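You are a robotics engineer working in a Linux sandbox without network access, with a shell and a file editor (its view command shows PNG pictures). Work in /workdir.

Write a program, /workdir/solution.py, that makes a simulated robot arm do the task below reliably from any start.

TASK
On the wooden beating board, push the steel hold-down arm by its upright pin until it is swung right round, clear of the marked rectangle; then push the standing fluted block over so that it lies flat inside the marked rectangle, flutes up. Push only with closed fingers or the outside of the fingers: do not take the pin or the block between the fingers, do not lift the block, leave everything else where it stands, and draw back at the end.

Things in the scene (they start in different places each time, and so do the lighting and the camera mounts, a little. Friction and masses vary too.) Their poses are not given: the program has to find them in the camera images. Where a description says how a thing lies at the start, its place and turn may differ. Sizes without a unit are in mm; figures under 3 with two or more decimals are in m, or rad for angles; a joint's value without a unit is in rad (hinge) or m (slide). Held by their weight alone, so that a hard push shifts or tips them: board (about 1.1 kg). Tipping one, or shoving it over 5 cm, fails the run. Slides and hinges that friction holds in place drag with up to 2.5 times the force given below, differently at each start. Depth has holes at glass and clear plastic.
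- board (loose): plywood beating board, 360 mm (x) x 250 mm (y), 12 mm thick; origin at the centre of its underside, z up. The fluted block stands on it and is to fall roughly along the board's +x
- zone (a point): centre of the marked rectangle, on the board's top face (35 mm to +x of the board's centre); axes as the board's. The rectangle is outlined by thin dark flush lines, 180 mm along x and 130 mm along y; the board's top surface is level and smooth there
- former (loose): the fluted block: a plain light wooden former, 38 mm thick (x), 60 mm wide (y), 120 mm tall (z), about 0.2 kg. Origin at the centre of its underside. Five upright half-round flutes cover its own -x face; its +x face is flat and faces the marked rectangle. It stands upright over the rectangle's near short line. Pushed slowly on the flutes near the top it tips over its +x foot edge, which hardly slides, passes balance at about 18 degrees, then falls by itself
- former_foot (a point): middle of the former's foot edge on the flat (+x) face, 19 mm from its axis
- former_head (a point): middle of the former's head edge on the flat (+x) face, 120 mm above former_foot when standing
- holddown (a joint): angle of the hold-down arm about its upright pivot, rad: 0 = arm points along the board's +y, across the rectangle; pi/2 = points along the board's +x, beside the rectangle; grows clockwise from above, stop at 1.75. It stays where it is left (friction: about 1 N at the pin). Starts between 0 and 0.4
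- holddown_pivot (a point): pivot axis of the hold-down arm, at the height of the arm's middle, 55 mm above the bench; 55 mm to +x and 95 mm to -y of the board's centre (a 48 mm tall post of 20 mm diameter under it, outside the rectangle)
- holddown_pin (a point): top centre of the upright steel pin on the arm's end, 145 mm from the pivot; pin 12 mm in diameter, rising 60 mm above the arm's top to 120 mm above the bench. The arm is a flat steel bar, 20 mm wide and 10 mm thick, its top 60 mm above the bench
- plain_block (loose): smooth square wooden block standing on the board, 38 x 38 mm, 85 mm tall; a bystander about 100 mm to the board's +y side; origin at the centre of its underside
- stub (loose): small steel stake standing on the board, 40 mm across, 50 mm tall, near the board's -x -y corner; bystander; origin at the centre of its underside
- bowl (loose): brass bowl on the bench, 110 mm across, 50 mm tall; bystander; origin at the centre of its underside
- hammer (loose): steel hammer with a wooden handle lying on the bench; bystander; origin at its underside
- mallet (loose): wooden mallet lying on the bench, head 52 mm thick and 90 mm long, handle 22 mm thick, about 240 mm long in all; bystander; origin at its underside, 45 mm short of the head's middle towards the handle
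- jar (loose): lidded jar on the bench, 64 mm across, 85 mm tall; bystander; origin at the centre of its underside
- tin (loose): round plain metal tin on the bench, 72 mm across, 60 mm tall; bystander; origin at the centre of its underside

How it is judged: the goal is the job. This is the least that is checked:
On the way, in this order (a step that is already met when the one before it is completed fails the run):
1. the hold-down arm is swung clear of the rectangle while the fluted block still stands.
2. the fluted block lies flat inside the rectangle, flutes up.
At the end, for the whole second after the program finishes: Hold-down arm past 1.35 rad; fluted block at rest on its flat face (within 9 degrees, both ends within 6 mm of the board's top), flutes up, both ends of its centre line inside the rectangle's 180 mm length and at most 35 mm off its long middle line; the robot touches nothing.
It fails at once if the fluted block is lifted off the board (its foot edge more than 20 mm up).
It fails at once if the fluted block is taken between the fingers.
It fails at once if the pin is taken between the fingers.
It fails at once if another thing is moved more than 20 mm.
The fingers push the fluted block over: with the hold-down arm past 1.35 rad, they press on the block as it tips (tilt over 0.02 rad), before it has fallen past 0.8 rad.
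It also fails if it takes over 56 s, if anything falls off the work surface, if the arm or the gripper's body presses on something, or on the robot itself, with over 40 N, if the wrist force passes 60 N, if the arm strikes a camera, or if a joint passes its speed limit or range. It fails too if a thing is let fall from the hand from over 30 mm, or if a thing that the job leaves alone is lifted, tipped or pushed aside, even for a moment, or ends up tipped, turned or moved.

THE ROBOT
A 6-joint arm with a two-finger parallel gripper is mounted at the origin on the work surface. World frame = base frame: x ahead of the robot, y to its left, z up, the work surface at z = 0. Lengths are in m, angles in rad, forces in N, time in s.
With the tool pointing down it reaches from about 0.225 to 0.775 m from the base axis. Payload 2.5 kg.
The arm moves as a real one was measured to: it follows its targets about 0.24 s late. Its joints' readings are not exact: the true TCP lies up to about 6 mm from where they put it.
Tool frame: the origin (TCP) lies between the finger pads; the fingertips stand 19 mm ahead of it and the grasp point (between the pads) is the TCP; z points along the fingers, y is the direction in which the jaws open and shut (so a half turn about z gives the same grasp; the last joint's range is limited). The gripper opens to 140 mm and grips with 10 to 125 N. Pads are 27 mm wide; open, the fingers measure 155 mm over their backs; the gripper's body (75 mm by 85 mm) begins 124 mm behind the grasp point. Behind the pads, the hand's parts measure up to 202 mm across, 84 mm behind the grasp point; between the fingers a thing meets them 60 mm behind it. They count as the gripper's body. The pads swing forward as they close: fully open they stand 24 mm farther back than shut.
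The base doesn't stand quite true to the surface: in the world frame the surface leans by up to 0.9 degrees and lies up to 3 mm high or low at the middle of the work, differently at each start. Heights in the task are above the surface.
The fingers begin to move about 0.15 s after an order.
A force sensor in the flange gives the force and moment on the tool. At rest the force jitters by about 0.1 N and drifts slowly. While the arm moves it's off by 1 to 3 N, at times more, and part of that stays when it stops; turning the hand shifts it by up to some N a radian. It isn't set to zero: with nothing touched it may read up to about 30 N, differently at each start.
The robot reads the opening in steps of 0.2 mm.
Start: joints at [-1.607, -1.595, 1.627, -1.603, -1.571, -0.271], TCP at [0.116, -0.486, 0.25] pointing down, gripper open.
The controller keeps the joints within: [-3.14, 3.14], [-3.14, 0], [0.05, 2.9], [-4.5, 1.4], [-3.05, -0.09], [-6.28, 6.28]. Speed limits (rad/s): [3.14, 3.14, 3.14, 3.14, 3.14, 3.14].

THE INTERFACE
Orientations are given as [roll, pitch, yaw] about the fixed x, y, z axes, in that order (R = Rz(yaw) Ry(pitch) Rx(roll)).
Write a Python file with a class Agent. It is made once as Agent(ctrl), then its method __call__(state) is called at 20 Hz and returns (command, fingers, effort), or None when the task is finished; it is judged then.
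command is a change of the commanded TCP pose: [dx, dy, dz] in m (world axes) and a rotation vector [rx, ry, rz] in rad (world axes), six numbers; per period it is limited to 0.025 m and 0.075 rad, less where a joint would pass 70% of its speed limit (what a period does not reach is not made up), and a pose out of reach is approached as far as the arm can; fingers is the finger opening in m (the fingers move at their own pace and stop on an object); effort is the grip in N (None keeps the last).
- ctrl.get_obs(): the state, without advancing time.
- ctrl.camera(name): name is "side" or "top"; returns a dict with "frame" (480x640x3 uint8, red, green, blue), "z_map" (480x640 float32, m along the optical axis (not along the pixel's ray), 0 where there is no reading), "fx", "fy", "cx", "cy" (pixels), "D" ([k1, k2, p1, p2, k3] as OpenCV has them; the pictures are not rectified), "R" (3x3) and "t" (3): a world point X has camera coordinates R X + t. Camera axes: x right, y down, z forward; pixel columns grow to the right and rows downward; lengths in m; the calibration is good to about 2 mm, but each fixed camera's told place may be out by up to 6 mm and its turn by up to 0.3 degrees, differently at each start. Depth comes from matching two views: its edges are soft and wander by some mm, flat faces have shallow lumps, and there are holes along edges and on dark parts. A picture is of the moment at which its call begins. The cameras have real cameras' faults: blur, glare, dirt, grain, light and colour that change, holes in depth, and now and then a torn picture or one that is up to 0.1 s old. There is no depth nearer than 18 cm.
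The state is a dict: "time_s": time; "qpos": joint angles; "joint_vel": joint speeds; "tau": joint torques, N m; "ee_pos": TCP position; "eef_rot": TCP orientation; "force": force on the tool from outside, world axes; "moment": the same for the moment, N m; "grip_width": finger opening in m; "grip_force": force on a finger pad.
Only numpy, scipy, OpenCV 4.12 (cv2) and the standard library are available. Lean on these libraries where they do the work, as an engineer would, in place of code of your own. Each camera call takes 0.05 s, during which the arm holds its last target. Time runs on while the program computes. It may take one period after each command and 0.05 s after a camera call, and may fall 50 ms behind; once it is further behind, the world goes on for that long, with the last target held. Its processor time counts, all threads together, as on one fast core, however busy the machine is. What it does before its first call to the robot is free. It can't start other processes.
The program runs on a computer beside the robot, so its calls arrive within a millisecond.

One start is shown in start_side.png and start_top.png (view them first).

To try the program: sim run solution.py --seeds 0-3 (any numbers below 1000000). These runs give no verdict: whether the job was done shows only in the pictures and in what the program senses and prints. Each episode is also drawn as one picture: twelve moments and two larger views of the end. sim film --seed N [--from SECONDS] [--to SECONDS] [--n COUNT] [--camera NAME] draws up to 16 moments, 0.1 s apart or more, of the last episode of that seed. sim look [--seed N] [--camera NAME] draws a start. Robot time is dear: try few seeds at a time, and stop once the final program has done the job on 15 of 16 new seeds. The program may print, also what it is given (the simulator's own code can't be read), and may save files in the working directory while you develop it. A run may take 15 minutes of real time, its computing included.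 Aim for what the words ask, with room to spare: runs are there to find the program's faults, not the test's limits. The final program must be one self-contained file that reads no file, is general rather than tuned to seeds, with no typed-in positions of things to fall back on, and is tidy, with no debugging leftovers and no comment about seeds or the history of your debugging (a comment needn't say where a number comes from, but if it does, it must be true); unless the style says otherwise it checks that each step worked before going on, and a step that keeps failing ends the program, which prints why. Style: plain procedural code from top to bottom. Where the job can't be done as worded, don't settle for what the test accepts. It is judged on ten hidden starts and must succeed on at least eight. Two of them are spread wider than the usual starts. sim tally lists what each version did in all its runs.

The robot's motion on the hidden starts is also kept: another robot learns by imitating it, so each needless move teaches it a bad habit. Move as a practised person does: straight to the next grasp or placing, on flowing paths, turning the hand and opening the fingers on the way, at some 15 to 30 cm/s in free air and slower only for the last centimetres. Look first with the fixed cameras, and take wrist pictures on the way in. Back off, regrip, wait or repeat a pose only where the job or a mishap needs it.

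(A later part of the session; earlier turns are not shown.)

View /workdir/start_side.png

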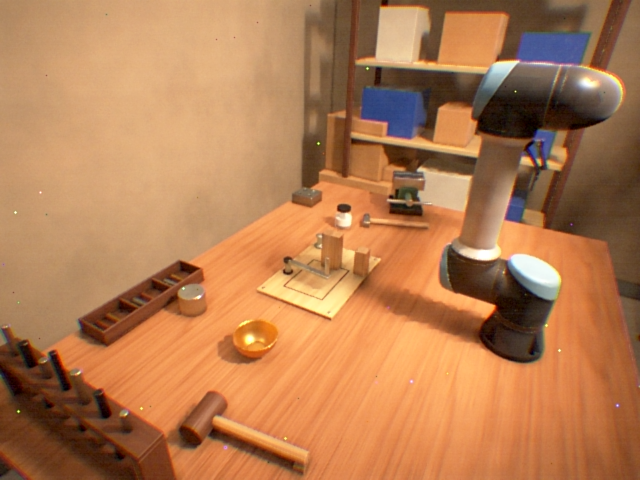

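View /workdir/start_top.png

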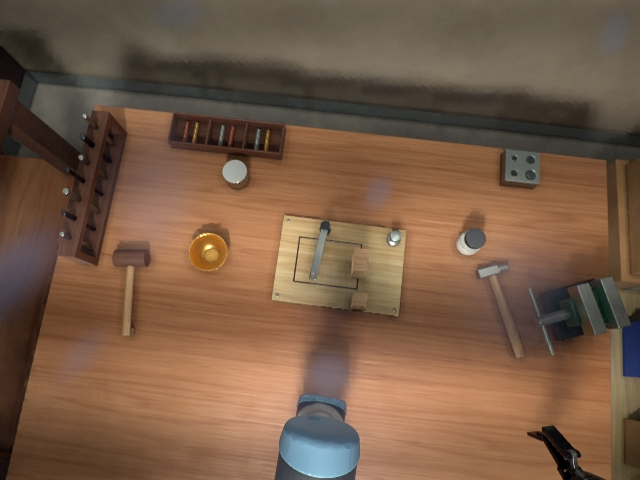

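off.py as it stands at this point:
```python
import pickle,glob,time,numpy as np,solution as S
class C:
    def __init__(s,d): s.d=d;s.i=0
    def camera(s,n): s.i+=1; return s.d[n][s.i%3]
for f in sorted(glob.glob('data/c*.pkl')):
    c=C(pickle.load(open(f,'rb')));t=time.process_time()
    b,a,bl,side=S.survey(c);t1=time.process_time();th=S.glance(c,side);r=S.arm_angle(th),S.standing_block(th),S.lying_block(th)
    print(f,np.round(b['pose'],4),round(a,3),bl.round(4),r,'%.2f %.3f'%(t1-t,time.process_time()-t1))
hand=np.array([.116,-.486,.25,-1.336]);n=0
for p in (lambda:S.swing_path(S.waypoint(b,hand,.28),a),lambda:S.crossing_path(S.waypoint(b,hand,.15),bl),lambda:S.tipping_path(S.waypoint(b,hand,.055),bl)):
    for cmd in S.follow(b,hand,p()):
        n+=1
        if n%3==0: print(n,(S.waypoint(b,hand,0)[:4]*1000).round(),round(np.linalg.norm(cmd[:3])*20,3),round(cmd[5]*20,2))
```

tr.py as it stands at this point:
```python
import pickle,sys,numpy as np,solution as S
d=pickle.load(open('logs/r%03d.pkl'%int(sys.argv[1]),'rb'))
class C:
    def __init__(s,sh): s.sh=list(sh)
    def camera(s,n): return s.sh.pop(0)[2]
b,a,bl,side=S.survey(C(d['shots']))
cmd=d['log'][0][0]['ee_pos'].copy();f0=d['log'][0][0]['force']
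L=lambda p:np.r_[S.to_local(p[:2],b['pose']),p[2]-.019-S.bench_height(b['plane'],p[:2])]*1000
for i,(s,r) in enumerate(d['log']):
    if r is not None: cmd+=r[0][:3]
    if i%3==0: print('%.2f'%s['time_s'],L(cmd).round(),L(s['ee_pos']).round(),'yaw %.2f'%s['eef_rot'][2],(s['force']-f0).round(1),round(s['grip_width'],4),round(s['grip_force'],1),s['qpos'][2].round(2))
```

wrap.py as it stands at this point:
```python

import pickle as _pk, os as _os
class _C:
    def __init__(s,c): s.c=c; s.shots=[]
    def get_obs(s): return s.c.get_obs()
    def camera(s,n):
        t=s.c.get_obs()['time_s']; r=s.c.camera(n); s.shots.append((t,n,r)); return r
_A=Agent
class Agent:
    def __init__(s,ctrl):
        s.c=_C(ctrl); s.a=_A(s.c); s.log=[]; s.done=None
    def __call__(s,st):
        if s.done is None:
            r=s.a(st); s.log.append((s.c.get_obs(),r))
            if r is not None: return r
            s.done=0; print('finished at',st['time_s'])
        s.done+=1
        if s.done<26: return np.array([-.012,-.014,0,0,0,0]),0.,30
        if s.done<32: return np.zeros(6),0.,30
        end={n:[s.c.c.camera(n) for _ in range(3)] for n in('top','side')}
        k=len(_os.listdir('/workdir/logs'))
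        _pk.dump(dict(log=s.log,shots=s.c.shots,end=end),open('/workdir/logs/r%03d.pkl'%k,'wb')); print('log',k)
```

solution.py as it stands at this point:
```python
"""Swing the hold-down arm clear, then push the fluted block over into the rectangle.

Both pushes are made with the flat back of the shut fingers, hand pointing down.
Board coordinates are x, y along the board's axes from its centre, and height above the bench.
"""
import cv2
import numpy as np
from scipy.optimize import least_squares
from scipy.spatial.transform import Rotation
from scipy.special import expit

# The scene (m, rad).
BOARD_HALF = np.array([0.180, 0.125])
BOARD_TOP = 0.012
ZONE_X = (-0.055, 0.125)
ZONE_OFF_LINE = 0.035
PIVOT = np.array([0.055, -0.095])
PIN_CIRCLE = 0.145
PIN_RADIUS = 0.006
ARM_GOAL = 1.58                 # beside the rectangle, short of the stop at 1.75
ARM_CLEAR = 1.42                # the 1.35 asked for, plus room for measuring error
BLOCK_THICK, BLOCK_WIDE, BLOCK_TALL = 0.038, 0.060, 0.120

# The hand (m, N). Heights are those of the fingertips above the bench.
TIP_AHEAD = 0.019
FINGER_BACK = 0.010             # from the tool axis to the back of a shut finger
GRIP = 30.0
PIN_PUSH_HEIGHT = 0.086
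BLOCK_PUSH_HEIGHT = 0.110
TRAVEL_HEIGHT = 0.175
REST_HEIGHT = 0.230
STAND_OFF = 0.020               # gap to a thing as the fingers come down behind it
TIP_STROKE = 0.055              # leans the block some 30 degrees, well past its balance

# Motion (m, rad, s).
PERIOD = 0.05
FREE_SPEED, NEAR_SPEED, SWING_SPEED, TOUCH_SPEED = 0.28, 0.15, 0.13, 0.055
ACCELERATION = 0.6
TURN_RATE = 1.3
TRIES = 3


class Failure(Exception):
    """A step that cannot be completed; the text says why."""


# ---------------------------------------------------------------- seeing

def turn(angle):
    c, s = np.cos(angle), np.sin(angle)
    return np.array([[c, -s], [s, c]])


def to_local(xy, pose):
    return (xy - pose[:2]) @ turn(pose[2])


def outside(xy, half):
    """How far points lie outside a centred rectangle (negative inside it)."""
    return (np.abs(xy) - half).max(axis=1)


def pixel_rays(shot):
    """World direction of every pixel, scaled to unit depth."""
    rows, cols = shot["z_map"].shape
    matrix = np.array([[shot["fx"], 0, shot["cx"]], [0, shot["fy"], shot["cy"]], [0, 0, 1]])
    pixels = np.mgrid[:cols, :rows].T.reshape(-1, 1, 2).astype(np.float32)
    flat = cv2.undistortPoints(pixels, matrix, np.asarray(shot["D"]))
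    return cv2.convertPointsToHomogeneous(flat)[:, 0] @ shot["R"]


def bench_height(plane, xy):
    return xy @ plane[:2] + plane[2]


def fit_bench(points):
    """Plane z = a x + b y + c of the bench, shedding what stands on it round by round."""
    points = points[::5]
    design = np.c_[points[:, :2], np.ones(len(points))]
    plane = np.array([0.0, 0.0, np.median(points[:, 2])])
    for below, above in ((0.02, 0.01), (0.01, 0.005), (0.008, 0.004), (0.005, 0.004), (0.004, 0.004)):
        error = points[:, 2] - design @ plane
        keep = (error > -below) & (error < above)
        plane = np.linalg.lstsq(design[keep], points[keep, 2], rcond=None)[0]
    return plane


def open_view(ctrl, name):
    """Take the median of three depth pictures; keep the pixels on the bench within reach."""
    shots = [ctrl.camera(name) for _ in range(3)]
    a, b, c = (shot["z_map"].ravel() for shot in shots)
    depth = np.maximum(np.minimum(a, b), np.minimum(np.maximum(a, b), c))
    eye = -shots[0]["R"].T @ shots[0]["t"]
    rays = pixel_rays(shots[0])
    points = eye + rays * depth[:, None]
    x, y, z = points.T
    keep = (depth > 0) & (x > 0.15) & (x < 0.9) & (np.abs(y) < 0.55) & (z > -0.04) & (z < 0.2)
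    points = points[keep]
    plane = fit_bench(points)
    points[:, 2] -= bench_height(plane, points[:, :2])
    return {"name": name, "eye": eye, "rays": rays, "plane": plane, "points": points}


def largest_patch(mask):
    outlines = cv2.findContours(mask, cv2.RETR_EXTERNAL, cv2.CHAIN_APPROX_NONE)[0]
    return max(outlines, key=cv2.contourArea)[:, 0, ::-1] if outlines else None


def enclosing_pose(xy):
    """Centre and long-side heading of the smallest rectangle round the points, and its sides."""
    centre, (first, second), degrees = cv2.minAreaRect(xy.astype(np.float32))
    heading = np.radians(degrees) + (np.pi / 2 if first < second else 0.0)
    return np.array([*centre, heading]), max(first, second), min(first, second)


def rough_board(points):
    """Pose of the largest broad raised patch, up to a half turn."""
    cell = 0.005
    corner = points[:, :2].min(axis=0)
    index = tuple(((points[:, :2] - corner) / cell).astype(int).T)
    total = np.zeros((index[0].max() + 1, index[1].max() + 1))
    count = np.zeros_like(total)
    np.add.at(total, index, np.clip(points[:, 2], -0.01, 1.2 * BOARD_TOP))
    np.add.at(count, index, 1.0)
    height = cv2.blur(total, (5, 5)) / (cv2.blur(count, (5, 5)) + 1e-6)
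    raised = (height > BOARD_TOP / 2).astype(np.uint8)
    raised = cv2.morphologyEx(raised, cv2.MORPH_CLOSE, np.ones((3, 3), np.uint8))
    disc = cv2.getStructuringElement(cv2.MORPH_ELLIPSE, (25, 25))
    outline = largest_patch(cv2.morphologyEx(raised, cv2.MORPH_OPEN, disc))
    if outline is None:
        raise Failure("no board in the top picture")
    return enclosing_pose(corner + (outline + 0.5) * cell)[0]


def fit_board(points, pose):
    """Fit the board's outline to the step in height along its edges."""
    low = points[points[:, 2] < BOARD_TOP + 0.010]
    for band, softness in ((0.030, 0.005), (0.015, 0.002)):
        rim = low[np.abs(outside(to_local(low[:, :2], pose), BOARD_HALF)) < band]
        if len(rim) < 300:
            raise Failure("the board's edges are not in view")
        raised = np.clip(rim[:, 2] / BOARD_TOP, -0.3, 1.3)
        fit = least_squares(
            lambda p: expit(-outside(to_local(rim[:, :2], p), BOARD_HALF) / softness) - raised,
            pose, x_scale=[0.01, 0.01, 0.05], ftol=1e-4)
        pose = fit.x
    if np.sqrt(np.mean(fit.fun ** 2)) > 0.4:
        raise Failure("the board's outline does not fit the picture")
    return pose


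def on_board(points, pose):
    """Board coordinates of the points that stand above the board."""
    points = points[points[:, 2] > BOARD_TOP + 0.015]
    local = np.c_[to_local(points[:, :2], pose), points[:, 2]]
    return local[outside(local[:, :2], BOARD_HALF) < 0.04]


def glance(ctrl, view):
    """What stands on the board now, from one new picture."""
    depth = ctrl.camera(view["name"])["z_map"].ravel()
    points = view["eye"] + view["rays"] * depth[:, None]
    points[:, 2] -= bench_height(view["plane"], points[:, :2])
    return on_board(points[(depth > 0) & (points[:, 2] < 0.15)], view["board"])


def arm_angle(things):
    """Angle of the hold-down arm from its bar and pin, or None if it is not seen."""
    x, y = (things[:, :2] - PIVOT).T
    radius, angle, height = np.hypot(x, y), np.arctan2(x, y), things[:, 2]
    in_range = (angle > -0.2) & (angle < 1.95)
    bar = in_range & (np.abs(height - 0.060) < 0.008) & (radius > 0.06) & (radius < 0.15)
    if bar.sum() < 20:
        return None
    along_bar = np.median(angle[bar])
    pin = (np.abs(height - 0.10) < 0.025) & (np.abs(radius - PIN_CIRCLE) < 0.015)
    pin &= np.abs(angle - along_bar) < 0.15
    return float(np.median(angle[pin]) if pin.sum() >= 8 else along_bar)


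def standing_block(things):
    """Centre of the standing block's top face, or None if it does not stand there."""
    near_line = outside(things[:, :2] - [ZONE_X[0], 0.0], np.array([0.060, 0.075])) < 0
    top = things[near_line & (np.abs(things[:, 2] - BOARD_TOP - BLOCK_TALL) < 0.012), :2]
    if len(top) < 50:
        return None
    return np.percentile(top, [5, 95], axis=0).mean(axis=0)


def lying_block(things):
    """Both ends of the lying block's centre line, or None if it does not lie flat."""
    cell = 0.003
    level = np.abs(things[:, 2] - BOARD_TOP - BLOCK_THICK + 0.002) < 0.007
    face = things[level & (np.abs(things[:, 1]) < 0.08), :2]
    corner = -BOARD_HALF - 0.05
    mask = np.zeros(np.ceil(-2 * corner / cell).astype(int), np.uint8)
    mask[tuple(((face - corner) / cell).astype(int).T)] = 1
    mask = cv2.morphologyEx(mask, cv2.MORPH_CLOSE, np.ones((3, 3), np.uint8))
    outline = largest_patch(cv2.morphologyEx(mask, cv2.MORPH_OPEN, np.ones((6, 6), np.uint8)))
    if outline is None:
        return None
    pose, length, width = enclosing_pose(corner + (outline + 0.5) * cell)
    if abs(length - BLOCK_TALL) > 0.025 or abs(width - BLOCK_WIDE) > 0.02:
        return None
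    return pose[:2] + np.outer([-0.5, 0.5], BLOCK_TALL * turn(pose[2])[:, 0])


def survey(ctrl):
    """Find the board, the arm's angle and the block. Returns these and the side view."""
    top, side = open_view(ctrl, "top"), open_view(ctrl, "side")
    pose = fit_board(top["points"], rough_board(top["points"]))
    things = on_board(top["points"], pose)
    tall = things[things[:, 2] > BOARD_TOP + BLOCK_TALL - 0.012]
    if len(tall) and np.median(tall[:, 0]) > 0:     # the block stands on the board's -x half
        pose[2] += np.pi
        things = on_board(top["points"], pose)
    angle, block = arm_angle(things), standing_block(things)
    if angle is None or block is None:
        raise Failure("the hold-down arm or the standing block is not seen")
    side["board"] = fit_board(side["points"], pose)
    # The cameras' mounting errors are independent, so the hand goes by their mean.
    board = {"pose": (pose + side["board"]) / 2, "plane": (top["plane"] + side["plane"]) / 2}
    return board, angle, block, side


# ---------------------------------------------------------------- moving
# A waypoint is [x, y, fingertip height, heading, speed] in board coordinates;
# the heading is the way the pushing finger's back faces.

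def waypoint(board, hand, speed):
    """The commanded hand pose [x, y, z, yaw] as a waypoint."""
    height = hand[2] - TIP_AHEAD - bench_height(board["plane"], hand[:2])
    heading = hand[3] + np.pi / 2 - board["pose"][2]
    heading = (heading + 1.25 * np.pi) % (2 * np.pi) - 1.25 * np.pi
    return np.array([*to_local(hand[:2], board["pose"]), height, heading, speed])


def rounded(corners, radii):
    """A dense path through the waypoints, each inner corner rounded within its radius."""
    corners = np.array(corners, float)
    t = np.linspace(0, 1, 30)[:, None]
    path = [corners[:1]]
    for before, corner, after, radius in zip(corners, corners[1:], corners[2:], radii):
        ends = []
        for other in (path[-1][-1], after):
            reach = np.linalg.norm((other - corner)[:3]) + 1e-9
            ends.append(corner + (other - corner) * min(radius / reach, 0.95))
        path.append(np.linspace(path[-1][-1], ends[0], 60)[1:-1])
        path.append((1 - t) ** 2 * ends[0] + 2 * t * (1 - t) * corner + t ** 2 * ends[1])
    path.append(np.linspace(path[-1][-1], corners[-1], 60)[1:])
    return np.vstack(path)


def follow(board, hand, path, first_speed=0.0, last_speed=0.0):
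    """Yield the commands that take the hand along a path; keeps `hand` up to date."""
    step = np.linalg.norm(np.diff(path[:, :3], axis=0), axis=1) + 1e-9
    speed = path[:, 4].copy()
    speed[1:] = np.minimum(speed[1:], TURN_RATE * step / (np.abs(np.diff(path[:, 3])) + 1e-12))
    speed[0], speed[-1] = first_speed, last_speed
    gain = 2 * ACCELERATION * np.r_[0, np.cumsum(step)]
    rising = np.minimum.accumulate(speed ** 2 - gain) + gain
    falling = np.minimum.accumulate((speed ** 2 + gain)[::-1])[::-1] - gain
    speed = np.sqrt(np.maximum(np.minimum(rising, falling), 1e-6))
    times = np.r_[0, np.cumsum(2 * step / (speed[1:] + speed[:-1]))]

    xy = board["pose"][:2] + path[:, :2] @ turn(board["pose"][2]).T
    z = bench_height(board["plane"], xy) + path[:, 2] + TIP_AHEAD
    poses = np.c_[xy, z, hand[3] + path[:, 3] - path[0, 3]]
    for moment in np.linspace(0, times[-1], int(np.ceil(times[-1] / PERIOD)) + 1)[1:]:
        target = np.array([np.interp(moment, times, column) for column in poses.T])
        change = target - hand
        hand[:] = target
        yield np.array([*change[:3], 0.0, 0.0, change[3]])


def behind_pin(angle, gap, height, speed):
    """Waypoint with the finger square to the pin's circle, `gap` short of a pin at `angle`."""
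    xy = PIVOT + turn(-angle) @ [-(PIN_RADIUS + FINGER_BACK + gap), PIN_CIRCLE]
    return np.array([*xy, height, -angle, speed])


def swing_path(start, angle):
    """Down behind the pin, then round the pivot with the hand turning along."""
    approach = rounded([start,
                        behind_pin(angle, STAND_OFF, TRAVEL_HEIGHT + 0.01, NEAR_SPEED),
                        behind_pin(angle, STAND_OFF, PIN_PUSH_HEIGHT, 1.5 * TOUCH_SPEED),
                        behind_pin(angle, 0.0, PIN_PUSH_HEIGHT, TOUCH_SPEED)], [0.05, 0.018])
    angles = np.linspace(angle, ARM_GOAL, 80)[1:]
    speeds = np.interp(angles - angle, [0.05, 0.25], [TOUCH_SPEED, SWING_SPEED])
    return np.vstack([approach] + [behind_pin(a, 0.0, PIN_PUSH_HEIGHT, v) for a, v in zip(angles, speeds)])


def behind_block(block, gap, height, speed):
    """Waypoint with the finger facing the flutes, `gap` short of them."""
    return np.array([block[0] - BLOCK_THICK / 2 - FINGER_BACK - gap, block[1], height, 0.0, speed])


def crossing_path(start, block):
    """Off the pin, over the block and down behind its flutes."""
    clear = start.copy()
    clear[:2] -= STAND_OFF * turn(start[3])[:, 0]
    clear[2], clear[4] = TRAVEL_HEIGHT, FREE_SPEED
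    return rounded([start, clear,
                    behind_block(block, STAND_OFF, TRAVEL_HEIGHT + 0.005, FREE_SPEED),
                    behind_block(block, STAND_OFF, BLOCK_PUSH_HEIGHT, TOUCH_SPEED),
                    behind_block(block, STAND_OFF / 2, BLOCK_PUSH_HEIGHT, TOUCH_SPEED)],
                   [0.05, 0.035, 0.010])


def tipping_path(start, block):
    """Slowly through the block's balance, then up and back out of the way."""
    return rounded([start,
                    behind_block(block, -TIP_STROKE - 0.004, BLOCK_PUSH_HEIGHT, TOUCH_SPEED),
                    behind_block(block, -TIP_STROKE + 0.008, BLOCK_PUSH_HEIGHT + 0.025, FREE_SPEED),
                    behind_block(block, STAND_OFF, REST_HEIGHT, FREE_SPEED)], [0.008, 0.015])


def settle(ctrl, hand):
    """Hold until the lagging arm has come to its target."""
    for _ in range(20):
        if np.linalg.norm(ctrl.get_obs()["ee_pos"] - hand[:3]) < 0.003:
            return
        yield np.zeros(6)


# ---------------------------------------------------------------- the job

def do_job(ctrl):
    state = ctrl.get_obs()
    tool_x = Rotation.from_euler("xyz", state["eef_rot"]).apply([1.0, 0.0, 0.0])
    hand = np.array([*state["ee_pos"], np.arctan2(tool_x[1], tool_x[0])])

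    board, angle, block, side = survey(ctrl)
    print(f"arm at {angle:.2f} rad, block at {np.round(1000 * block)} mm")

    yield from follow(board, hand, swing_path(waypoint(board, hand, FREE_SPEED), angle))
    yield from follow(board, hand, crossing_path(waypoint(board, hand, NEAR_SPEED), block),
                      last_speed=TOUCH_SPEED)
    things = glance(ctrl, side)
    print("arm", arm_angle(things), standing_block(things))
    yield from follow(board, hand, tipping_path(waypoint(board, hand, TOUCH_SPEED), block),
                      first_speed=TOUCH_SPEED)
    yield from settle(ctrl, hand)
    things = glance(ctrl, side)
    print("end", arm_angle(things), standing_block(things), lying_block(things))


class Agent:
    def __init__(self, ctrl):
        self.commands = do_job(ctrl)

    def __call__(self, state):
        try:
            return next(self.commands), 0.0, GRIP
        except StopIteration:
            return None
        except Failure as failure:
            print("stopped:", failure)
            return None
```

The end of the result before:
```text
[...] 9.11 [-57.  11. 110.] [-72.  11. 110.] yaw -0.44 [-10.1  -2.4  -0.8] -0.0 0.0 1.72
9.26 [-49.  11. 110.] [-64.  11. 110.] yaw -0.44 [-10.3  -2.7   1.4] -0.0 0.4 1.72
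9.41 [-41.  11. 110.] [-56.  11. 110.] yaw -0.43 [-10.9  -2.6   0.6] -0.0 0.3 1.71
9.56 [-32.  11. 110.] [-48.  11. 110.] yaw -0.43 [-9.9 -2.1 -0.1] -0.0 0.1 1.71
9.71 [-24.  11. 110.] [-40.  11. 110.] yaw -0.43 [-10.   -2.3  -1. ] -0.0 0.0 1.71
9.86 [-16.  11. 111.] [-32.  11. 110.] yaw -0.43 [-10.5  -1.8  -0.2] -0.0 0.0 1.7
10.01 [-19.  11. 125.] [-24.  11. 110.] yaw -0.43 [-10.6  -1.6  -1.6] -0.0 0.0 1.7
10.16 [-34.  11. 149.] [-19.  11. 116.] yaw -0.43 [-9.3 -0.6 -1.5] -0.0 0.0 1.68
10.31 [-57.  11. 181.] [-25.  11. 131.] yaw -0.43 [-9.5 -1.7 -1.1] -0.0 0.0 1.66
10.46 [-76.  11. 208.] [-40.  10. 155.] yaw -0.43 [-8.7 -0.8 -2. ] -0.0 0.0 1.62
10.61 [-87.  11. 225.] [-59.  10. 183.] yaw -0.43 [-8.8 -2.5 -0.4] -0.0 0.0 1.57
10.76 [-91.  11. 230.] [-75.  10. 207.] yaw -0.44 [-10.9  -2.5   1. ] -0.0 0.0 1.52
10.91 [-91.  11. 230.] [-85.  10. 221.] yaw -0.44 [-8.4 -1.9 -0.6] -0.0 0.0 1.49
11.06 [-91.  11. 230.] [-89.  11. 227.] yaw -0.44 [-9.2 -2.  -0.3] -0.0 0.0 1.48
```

```bash
cd /workdir; python3 - <<'E'
s=open('solution.py').read()
a=s.index('def swing_path');b=s.index('def behind_block')
s=s[:a]+'''def lead_in(start):
    """The first corners of a path and their radii: straight up first if the fingers are low."""
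    if start[2] > TRAVEL_HEIGHT:
        return [start], []
    return [start, np.array([*start[:2], TRAVEL_HEIGHT + 0.01, start[3], FREE_SPEED])], [0.03]


def swing_path(start, angle):
    """Down behind the pin, then round the pivot with the hand turning along."""
    corners, radii = lead_in(start)
    corners += [behind_pin(angle, STAND_OFF, TRAVEL_HEIGHT + 0.01, FREE_SPEED),
                behind_pin(angle, STAND_OFF, PIN_PUSH_HEIGHT, TOUCH_SPEED),
                behind_pin(angle, 0.0, PIN_PUSH_HEIGHT, TOUCH_SPEED)]
    angles = np.linspace(angle, ARM_GOAL, 80)[1:]
    speeds = np.interp(angles - angle, [0.05, 0.25], [TOUCH_SPEED, SWING_SPEED])
    arc = [behind_pin(a, 0.0, PIN_PUSH_HEIGHT, v) for a, v in zip(angles, speeds)]
    return np.vstack([rounded(corners, radii + [0.05, 0.018]), arc])


'''+s[b:]
a=s.index('def crossing_path');b=s.index('def tipping_path')
s=s[:a]+'''def descent_path(corners, radii, block):
    """From the given first corners over the block and down behind its flutes."""
    return rounded(corners + [behind_block(block, STAND_OFF, TRAVEL_HEIGHT + 0.005, FREE_SPEED),
                              behind_block(block, STAND_OFF, BLOCK_PUSH_HEIGHT, TOUCH_SPEED),
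                              behind_block(block, STAND_OFF / 2, BLOCK_PUSH_HEIGHT, TOUCH_SPEED)],
                   radii + [0.035, 0.010])


def crossing_path(start, block):
    """Up and back off the pin, then on to the block."""
    xy = start[:2] - STAND_OFF * turn(start[3])[:, 0]
    return descent_path([start, np.array([*xy, TRAVEL_HEIGHT, start[3], FREE_SPEED])], [0.05], block)


'''+s[b:]
s=s.replace('''def glance(ctrl, view):
    """What stands on the board now, from one new picture."""
    depth = ctrl.camera(view["name"])["z_map"].ravel()
    points = view["eye"] + view["rays"] * depth[:, None]
    points[:, 2] -= bench_height(view["plane"], points[:, :2])
    return on_board(points[(depth > 0) & (points[:, 2] < 0.15)], view["board"])
''','''def measure(ctrl, view, reader):
    """Apply `reader` to what stands on the board now; a new picture if it finds nothing."""
    for _ in range(TRIES):
        depth = ctrl.camera(view["name"])["z_map"].ravel()
        points = view["eye"] + view["rays"] * depth[:, None]
        points[:, 2] -= bench_height(view["plane"], points[:, :2])
        found = reader(on_board(points[(depth > 0) & (points[:, 2] < 0.15)], view["board"]))
        if found is not None:
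            return found
    return None
''')
s=s.replace('FREE_SPEED, NEAR_SPEED, SWING_SPEED, TOUCH_SPEED = 0.28, 0.15, 0.13, 0.055','FREE_SPEED, SWING_SPEED, TOUCH_SPEED = 0.27, 0.14, 0.055')
a=s.index('    board, angle, block, side = survey(ctrl)');b=s.index('class Agent')
s=s[:a]+'''    # Look.
    for tries_left in reversed(range(TRIES)):
        try:
            board, angle, block, side = survey(ctrl)
            break
        except Failure:
            if not tries_left:
                raise
    print(f"hold-down arm at {angle:.2f} rad, block at {np.round(1000 * block)} mm on the board")

    # Swing the arm clear. It is checked just before the block is touched, with the hand out of the way.
    for _ in range(TRIES):
        yield from follow(board, hand, swing_path(waypoint(board, hand, FREE_SPEED), angle))
        yield from follow(board, hand, crossing_path(waypoint(board, hand, SWING_SPEED), block),
                          last_speed=TOUCH_SPEED)
        angle = measure(ctrl, side, arm_angle)
        if angle is None:
            raise Failure("the hold-down arm is not seen after the swing")
        print(f"hold-down arm swung to {angle:.2f} rad")
        if angle > ARM_CLEAR:
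            break
    else:
        raise Failure("the hold-down arm does not go clear of the rectangle")

    # Push the block over and draw back.
    for attempt in range(TRIES):
        if attempt:
            yield from follow(board, hand, descent_path([waypoint(board, hand, FREE_SPEED)], [], block),
                              last_speed=TOUCH_SPEED)
        yield from follow(board, hand, tipping_path(waypoint(board, hand, TOUCH_SPEED), block),
                          first_speed=TOUCH_SPEED)
        yield from settle(ctrl, hand)
        ends = measure(ctrl, side, lying_block)
        if ends is not None:
            break
        block = measure(ctrl, side, standing_block)
        if block is None:
            raise Failure("the block neither stands nor lies flat in the rectangle")
    else:
        raise Failure("the block does not fall")

    print(f"block lies with its ends at {np.round(1000 * ends).tolist()} mm")
    if ends[:, 0].min() < ZONE_X[0] or ends[:, 0].max() > ZONE_X[1] or np.abs(ends[:, 1]).max() > ZONE_OFF_LINE:
        raise Failure("the block lies partly outside the rectangle")
    print("done")


'''+s[b:]
open('solution.py','w').write(s)
E
cat > ev.py <<'E'
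import pickle,sys,numpy as np,cv2,solution as S
from scipy.optimize import least_squares
from scipy.special import expit
class C:
    def __init__(s,sh): s.sh=list(sh)
    def camera(s,n): return s.sh.pop(0)
def rect(P,pose,p,half,lo,hi):
    q=S.to_local(P[:,:2],pose)
    for _ in range(2):
        m=(abs(S.outside(S.to_local(q,p),half))<.012);a=q[m];v=P[m,2]
        t=a[v>lo]; 
        # trace of the top face by its second moments
    t=q[(S.outside(S.to_local(q,p),half)<.02)&(P[:,2]>lo)&(P[:,2]<hi)]
    w,V=np.linalg.eigh(np.cov(t.T));return t.mean(0),V
def ortho(shot,v,pose,h):
    xs,ys=np.meshgrid(np.arange(-.2,.23,.001),np.arange(.14,-.14,-.001))
    xy=pose[:2]+np.c_[xs.ravel(),ys.ravel()]@S.turn(pose[2]).T
    X=np.c_[xy,S.bench_height(v['plane'],xy)+h]
    K=np.array([[shot['fx'],0,shot['cx']],[0,shot['fy'],shot['cy']],[0,0,1]])
    uv=cv2.projectPoints(X,cv2.Rodrigues(shot['R'])[0],shot['t'],K,shot['D'])[0].reshape(*xs.shape,2).astype(np.float32)
    return cv2.remap(shot['frame'][...,::-1].copy(),uv[...,0],uv[...,1],cv2.INTER_CUBIC)
ims=[]
for k in range(int(sys.argv[1]),int(sys.argv[2])+1):
    d=pickle.load(open('logs/r%03d.pkl'%k,'rb'));sh=[x[2] for x in d['shots']]
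    b,a,bl,side=S.survey(C(sh))
    v0=S.open_view(C(sh),'top');v1=S.open_view(C(d['end']['top']),'top')
    p0=S.fit_board(v0['points'],b['pose']);p1=S.fit_board(v1['points'],b['pose'])
    c0,V=rect(v0['points'],p0,np.r_[bl,0],np.array([.019,.03]),.12,.15);y0=np.degrees(np.arctan(V[1,0]/V[0,0]))
    t0,t1=S.on_board(v0['points'],p0),S.on_board(v1['points'],p1)
    f=t1[(abs(t1[:,2]-.048)<.008)&(abs(t1[:,1])<.07)&(t1[:,0]>-.06)&(t1[:,0]<.15),:2]
    w,V=np.linalg.eigh(np.cov(f.T));u=V[:,1]*np.sign(V[0,1]);e=f.mean(0)+np.outer([-.06,.06],u)
    pb=lambda t:t[(abs(t[:,2]-.097)<.008)&(t[:,1]>.06)&(t[:,0]<0),:2].mean(0)
    st=lambda t:t[(t[:,2]>.045)&(t[:,1]<-.05)&(t[:,0]<-.1),:2].mean(0)
    L=np.array([np.r_[S.to_local(s['ee_pos'][:2],b['pose']),s['grip_force'],s['time_s'],np.linalg.norm(s['ee_pos'][:2]),s['qpos'][2]] for s,r in d['log']])
    on=np.flatnonzero(L[:,2]>.12);r=L[on[0],:2]-S.PIVOT
    g1=(a-np.arctan2(r[0],r[1]))*145
    late=on[L[on,0]<0];g2=(bl[0]-.019-L[late[0],0])*1e3 if len(late) else np.nan
    sw=on[L[on,0]>0]
    print(k,'board',(b['pose']*[1e3,1e3,57.3]).round(),'cams',((p0-side['board'])[:2]*1e3).round(),'moved',((p1-p0)*[1e3,1e3,57.3]).round(1),'arm %.2f>%.2f'%(a,S.arm_angle(t1)),'block',(c0*1e3).round(),'%.0f > %.0f deg'%(y0,np.degrees(np.arctan2(u[1],u[0]))),(e*1e3).round().ravel(),'plain',((pb(t1)-pb(t0))*1e3).round(),'stub',((st(t1)-st(t0))*1e3).round(),'touch %.0f %.0f'%(g1,g2),'F %.1f'%L[:,2].max(),'gaps',len(sw)-(sw[-1]-sw[0]+1),'reach %.3f q3 %.2f'%(L[:,4].max(),L[:,5].min()))
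    ims.append(ortho(d['end']['top'][0],v1,p1,.03))
while len(ims)%4: ims.append(ims[0]*0)
cv2.imwrite('ends.png',np.vstack([np.hstack(ims[i:i+4]) for i in range(0,len(ims),4)]))
E
cat solution.py wrap.py > dev.py; sim run dev.py --seeds 5-7;  python3 ev.py 0 3
```

View /workdir/ends.png

```text
seed 5: ran (13.41 s, 0.06 s of it while the program computed)
  peaks (forces smoothed over 0.04 s; joint_speed as a share of its limit): {'wrist_N': 2.06, 'joint_speed': 0.56}
  printed:
    hold-down arm at 0.32 rad, block at [-53.  -3.] mm on the board
    hold-down arm swung to 1.57 rad
    block lies with its ends at [[95.0, -7.0], [-24.0, 1.0]] mm
    done
    finished at 10.2083
    log 1
seed 6: ran (13.01 s, 0.06 s of it while the program computed)
  peaks (forces smoothed over 0.04 s; joint_speed as a share of its limit): {'wrist_N': 5.38, 'joint_speed': 0.53}
  printed:
    hold-down arm at 0.42 rad, block at [-37.   5.] mm on the board
    hold-down arm swung to 1.56 rad
    block lies with its ends at [[113.0, -1.0], [-6.0, 8.0]] mm
    done
    finished at 9.8083
    log 3
seed 7: ran (14.06 s, 0.06 s of it while the program computed)
  peaks (forces smoothed over 0.04 s; joint_speed as a share of its limit): {'wrist_N': 4.1, 'joint_speed': 0.54}
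  printed:
    hold-down arm at 0.12 rad, block at [-51.  13.] mm on the board
    hold-down arm swung to 1.56 rad
    block lies with its ends at [[-26.0, 17.0], [94.0, 22.0]] mm
    done
    finished at 10.8583
    log 2
seed 5 drawn, picture: /workdir/pics/film_12_5.png
seed 6 drawn, picture: /workdir/pics/film_12_6.png
seed 7 drawn, picture: /workdir/pics/film_12_7.png
3 run
0 board [ 576. -121.   65.] cams [5. 3.] moved [ 0.3 -0.1 -0.3] arm 0.19>1.58 block [-42.  11.] 5 > 1 deg [-23.  15.  97.  17.] plain [-1. -0.] stub [-0. -0.] touch 15 6 F 1.5 gaps 0 reach 0.730 q3 1.15
1 board [501. -50.  79.] cams [-1. -1.] moved [-0.3  0.5  0. ] arm 0.32>1.58 block [-53.  -2.] -8 > -4 deg [-33.  -6.  87. -15.] plain [-0. -2.] stub [-2. -0.] touch 17 6 F 0.7 gaps 0 reach 0.629 q3 1.51
2 board [554.  89.  76.] cams [-5. -3.] moved [ 0.3 -0.7 -0.4] arm 0.12>1.57 block [-51.  15.] 6 > 4 deg [-30.  13.  90.  22.] plain [-1.  0.] stub [1. 0.] touch 14 6 F 1.4 gaps 0 reach 0.727 q3 1.15
3 board [ 528. -191.   84.] cams [-1. -9.] moved [ 0.5  0.7 -0.6] arm 0.42>1.53 block [-35.   6.] 0 > -2 deg [-19.   4. 101.   0.] plain [-1. -0.] stub [-0.  1.] touch 16 8 F 1.8 gaps 0 reach 0.626 q3 1.40
```

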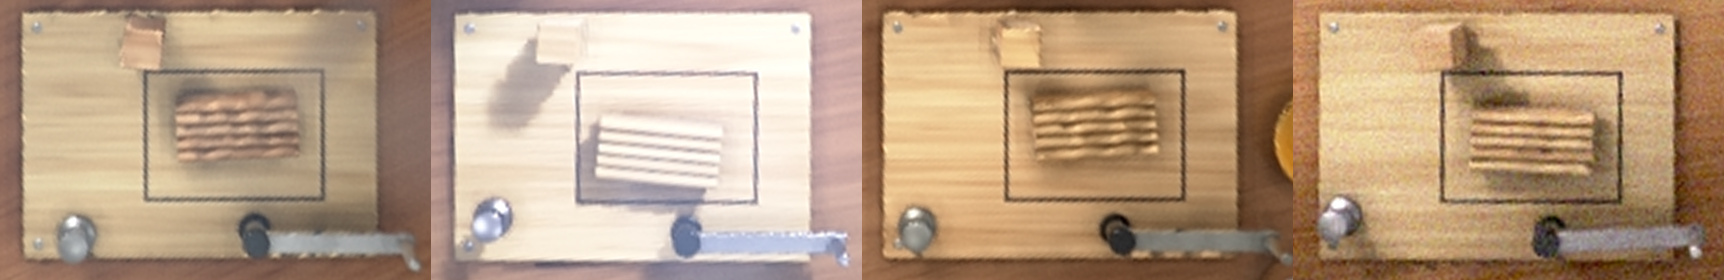

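```bash
cd /workdir; cat > sv.py <<'E'
import pickle,sys,numpy as np,cv2,solution as S
class C:
    def __init__(s,sh): s.sh=list(sh)
    def camera(s,n): return s.sh.pop(0)
rows=[]
for k in range(4):
    d=pickle.load(open('logs/r%03d.pkl'%k,'rb'));sh=[x[2] for x in d['shots']]
    b,a,bl,side=S.survey(C(sh))
    v1=S.open_view(C(d['end']['top']),'top');p1=S.fit_board(v1['points'],b['pose']);t1=S.on_board(v1['points'],p1)
    t=S.measure(C([sh[-1]]),side,lambda t:t)
    im=np.zeros((700,440,3),np.uint8)
    for T,col in((t1,(255,120,0)),(t,(0,200,255))):
        T=T[(abs(T[:,1])<.07)&(T[:,0]>-.06)&(T[:,0]<.15)]
        for x,y,h in T:
            if .041<h<.055: cv2.circle(im,(int((x+.06)*2000),int(200-y*2000)),1,col,-1)
            if abs(y-.005)<.012: cv2.circle(im,(int((x+.06)*2000),int(680-h*2000)),1,col,-1)
    rows.append(im)
cv2.imwrite('sv.png',np.hstack(rows))
E
python3 sv.py
```

View /workdir/sv.png

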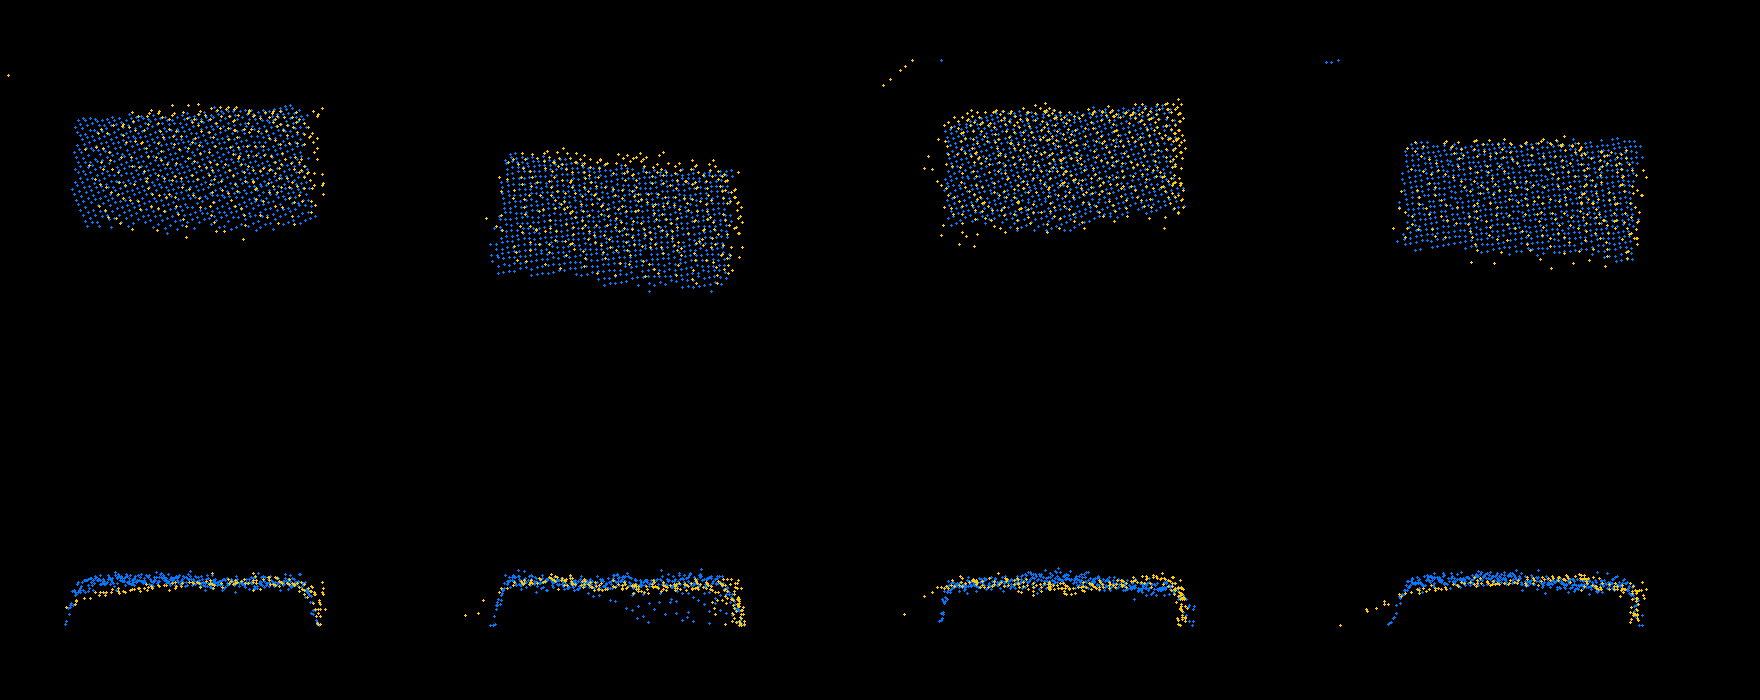

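```bash
cd /workdir; python3 - <<'E'
s=open('solution.py').read()
a=s.index('def lying_block');b=s.index('def survey')
s=s[:a]+'''def lying_block(things):
    """Both ends of the lying block's centre line, or None if it does not lie flat."""
    top = BOARD_TOP + BLOCK_THICK - 0.002           # mean level of the fluted face
    half = np.array([BLOCK_TALL, BLOCK_WIDE]) / 2
    near = things[outside(things[:, :2] - [np.mean(ZONE_X), 0.0], np.array([0.105, 0.075])) < 0]
    face = near[np.abs(near[:, 2] - top) < 0.007, :2]
    if len(face) < 150:
        return None
    guess = np.array([*np.median(face, axis=0), 0.0])
    near = near[(outside(to_local(near[:, :2], guess), half) < 0.020) & (near[:, 2] < top + 0.03)]
    fit = least_squares(
        lambda p: np.maximum(outside(to_local(near[:, :2], p), half), near[:, 2] - top),
        guess, x_scale=[0.01, 0.01, 0.1], loss="cauchy", f_scale=0.002)
    covered = np.ptp(to_local(near[np.abs(near[:, 2] - top) < 0.006, :2], fit.x)[:, 0])
    if np.mean(np.abs(fit.fun) < 0.006) < 0.7 or covered < 0.75 * BLOCK_TALL:
        return None
    return fit.x[:2] + np.outer([-0.5, 0.5], BLOCK_TALL * turn(fit.x[2])[:, 0])


'''+s[b:]
a=s.index('def largest_patch');b=s.index('def rough_board')
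s=s[:a]+s[b:]
s=s.replace('''    outline = largest_patch(cv2.morphologyEx(raised, cv2.MORPH_OPEN, disc))
    if outline is None:
        raise Failure("no board in the top picture")
    return enclosing_pose(corner + (outline + 0.5) * cell)[0]
''','''    raised = cv2.morphologyEx(raised, cv2.MORPH_OPEN, disc)
    outlines = cv2.findContours(raised, cv2.RETR_EXTERNAL, cv2.CHAIN_APPROX_NONE)[0]
    if not outlines:
        raise Failure("no board in the top picture")
    outline = corner + (max(outlines, key=cv2.contourArea)[:, 0, ::-1] + 0.5) * cell
    centre, (first, second), degrees = cv2.minAreaRect(outline.astype(np.float32))
    return np.array([*centre, np.radians(degrees) + (np.pi / 2 if first < second else 0.0)])
''')
s=s.replace('FINGER_BACK = 0.010 ','FINGER_BACK = 0.008 ')
open('solution.py','w').write(s)
E
cat > sv.py <<'E'
import pickle,sys,glob,time,numpy as np,cv2,solution as S
class C:
    def __init__(s,sh): s.sh=list(sh)
    def camera(s,n): return s.sh.pop(0)
for f in sorted(glob.glob('logs/*')):
    d=pickle.load(open(f,'rb'));sh=[x[2] for x in d['shots']]
    b,a,bl,side=S.survey(C(sh))
    for x in [sh[-1]]+d['end']['side'][:2]+[sh[3],sh[6]]:
        t=S.measure(C([x]),side,lambda t:t);t0=time.process_time();e=S.lying_block(t)
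        print(None if e is None else (e*1e3).round().ravel(),S.standing_block(t) is not None,end=' ')
    print()
E
python3 sv.py
```

```text
[-21.  14.  99.  13.] False [-23.  15.  97.  10.] False [-22.  11.  98.  12.] False None True None True 
[-31.  -5.  88. -13.] False [-31.  -3.  89. -15.] False [-33.  -4.  86. -13.] False None True None True 
[-29.  13.  91.  17.] False [-30.   9.  90.  18.] False [-28.  11.  92.  18.] False None True None True 
[-23.  -0.  97.  -4.] False [-23.   2.  97.  -3.] False [-24.   4.  96.  -5.] False None True None True
```

```bash
cd /workdir; cat > inj.py <<'E'

_sp,_tp=swing_path,tipping_path
_n=[0,0]
def swing_path(s,a):
    global ARM_GOAL
    _n[0]+=1; ARM_GOAL=0.9 if _n[0]==1 else 1.58
    return _sp(s,a)
def tipping_path(s,b):
    global TIP_STROKE
    _n[1]+=1; TIP_STROKE=0.008 if _n[1]==1 else 0.055
    return _tp(s,b)
E
cat solution.py inj.py wrap.py > dev.py; sim run dev.py --seeds 1-1; python3 ev.py 4 4
cat > off.py <<'E'
import pickle,glob,numpy as np,solution as S
from scipy.spatial.transform import Rotation as Ro
class C:
    def __init__(s,d,A=np.eye(3),b=np.zeros(3)): s.d=d;s.i=0;s.A=A;s.b=b
    def camera(s,n):
        s.i+=1;c=dict(s.d[n][s.i%3]);c['R']=c['R']@s.A.T;c['t']=c['t']-c['R']@s.b;return c
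g=np.random.default_rng(0);E=[]
for f in sorted(glob.glob('data/c*.pkl')):
    d=pickle.load(open(f,'rb'));b0,a0,k0,_=S.survey(C(d))
    for i in range(12):
        th=g.uniform(-1,1);A=Ro.from_euler('z',th).as_matrix();p=np.r_[b0['pose'][:2],0];q=np.array([g.uniform(.42,.66),g.uniform(-.28,.28),0])
        try: b,a,k,_=S.survey(C(d,A,q-A@p))
        except S.Failure as e: print(f,th,q,e);continue
        E.append([*(b['pose'][:2]-q[:2])*1e3,((b['pose'][2]-b0['pose'][2]-th+np.pi)%(2*np.pi)-np.pi)*57,a-a0,*(k-k0)*1e3])
print(len(E),np.abs(E).max(0).round(2))
E
python3 off.py
```

```text
seed 1: ran (21.0 s, 0.05 s of it while the program computed)
  peaks (forces smoothed over 0.04 s; joint_speed as a share of its limit): {'wrist_N': 3.4, 'joint_speed': 0.53}
  printed:
    hold-down arm at 0.04 rad, block at [-47.  -3.] mm on the board
    hold-down arm swung to 0.92 rad
    hold-down arm swung to 1.56 rad
    block lies with its ends at [[-26.0, -3.0], [94.0, -3.0]] mm
    done
    finished at 17.8
    log 4
seed 1 drawn, picture: /workdir/pics/film_13_1.png
1 run
4 board [562. -42. 113.] cams [-5. 13.] moved [ 0.4 -0.   0.1] arm 0.04>1.55 block [-47.  -2.] -2 > -1 deg [-28.  -1.  92.  -2.] plain [1. 0.] stub [-0.  1.] touch 23 12 F 1.1 gaps -83 reach 0.614 q3 1.33
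96 [0.17 0.21 0.04 0.   0.16 0.17]
```

```bash
cd /workdir; python3 tr.py 4 | awk 'NR>50 && NR%2==0' | cut -c1-110
```

View /workdir/pics/film_13_1.png

```text
8.05 [ 85.  14. 185.] [ 10.   5. 184.] yaw 0.03 [ 1.5 10.6 -1.1] -0.0 0.0 1.61
8.35 [147.  20. 155.] [ 89.  13. 184.] yaw -0.28 [1.7 7.3 0.7] -0.0 0.0 1.7
8.65 [150.  20. 110.] [140.  18. 151.] yaw -0.48 [3.2 6.2 0.1] -0.0 0.0 1.82
8.95 [154.  15.  89.] [149.  19. 111.] yaw -0.52 [ 2.8  6.  -0.6] -0.0 0.0 1.9
9.25 [164.   2.  86.] [155.  13.  91.] yaw -0.52 [ 3.6  5.9 -0. ] -0.0 0.0 1.93
9.55 [177. -15.  86.] [164.   1.  87.] yaw -0.56 [2.4 5.1 2.6] -0.0 1.0 1.91
9.85 [194. -51.  86.] [178. -18.  86.] yaw -0.71 [0.6 3.2 0.7] -0.0 0.7 1.87
10.15 [200. -81.  86.] [193. -53.  86.] yaw -0.97 [0.8 2.9 1.3] -0.0 0.7 1.78
10.45 [200. -78. 104.] [199. -77.  87.] yaw -1.15 [0.5 1.4 0.5] -0.0 0.6 1.71
10.75 [191. -64. 160.] [200. -77. 110.] yaw -1.18 [ 1.5  1.8 -1.7] -0.0 0.0 1.67
11.05 [123. -47. 176.] [180. -63. 158.] yaw -1.07 [0.9 2.9 2. ] -0.0 0.0 1.62
11.35 [ 52. -32. 178.] [119. -47. 175.] yaw -0.74 [ 3.9  5.4 -0.9] -0.0 0.0 1.59
11.65 [-19. -18. 179.] [ 49. -33. 177.] yaw -0.37 [ 3.2  5.9 -0.3] -0.0 0.0 1.57
11.95 [-88.  -4. 168.] [-23. -18. 179.] yaw 0.01 [3.5 9.7 0.6] -0.0 0.0 1.52
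12.25 [-94.  -3. 124.] [-81.  -6. 160.] yaw 0.32 [ 1.8 10.5  0.8] 0.0 0.0 1.5
12.55 [-84.  -3. 110.] [-92.  -3. 125.] yaw 0.39 [ 2.1 11.1  0.7] 0.0 0.0 1.55
12.90 [-68.  -3. 110.] [-82.  -3. 111.] yaw 0.40 [ 2.7 11.8 -0.3] -0.0 0.0 1.6
13.20 [-75.  -3. 141.] [-69.  -3. 113.] yaw 0.40 [ 0.3 11.8 -0.2] -0.0 0.1 1.61
13.50 [-89.  -3. 205.] [-77.  -3. 148.] yaw 0.40 [ 0.5 12.2 -0.4] -0.0 0.0 1.54
13.80 [-94.  -3. 230.] [-89.  -3. 204.] yaw 0.40 [ 2.1 10.5 -0. ] -0.0 0.0 1.4
14.10 [-94.  -3. 230.] [-94.  -3. 227.] yaw 0.40 [ 0.7 12.1 -0. ] -0.0 0.0 1.33
14.60 [-92.  -3. 203.] [-94.  -3. 228.] yaw 0.40 [ 1.7 12.4 -0. ] -0.0 0.0 1.33
14.90 [-91.  -3. 142.] [-93.  -3. 196.] yaw 0.40 [ 1.2 11.8  0.9] -0.0 0.0 1.41
15.20 [-89.  -3. 113.] [-91.  -4. 143.] yaw 0.40 [ 1.1 11.2 -1.4] -0.0 0.0 1.52
15.50 [-73.  -3. 110.] [-86.  -3. 116.] yaw 0.40 [ 2.1 10.9 -0.6] -0.0 0.0 1.58
15.80 [-56.  -3. 110.] [-72.  -3. 111.] yaw 0.40 [ 1.6 10.7 -0. ] -0.0 0.3 1.61
16.10 [-40.  -3. 110.] [-56.  -3. 110.] yaw 0.40 [ 1.3 10.4  0.5] -0.0 0.1 1.64
16.40 [-24.  -3. 110.] [-39.  -3. 110.] yaw 0.40 [ 1. 11. -0.] -0.0 0.0 1.66
16.70 [-19.  -3. 125.] [-23.  -3. 110.] yaw 0.40 [ 0.6 11.1 -0.3] -0.0 0.0 1.69
17.00 [-56.  -3. 181.] [-24.  -4. 131.] yaw 0.40 [ 0.7 12.9 -0.7] -0.0 0.0 1.65
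17.30 [-87.  -3. 224.] [-59.  -4. 183.] yaw 0.40 [ 1.6 11.2 -0.9] -0.0 0.0 1.49
17.60 [-91.  -3. 230.] [-85.  -4. 221.] yaw 0.40 [ 1.5 11.8  0.9] -0.0 0.0 1.36
```

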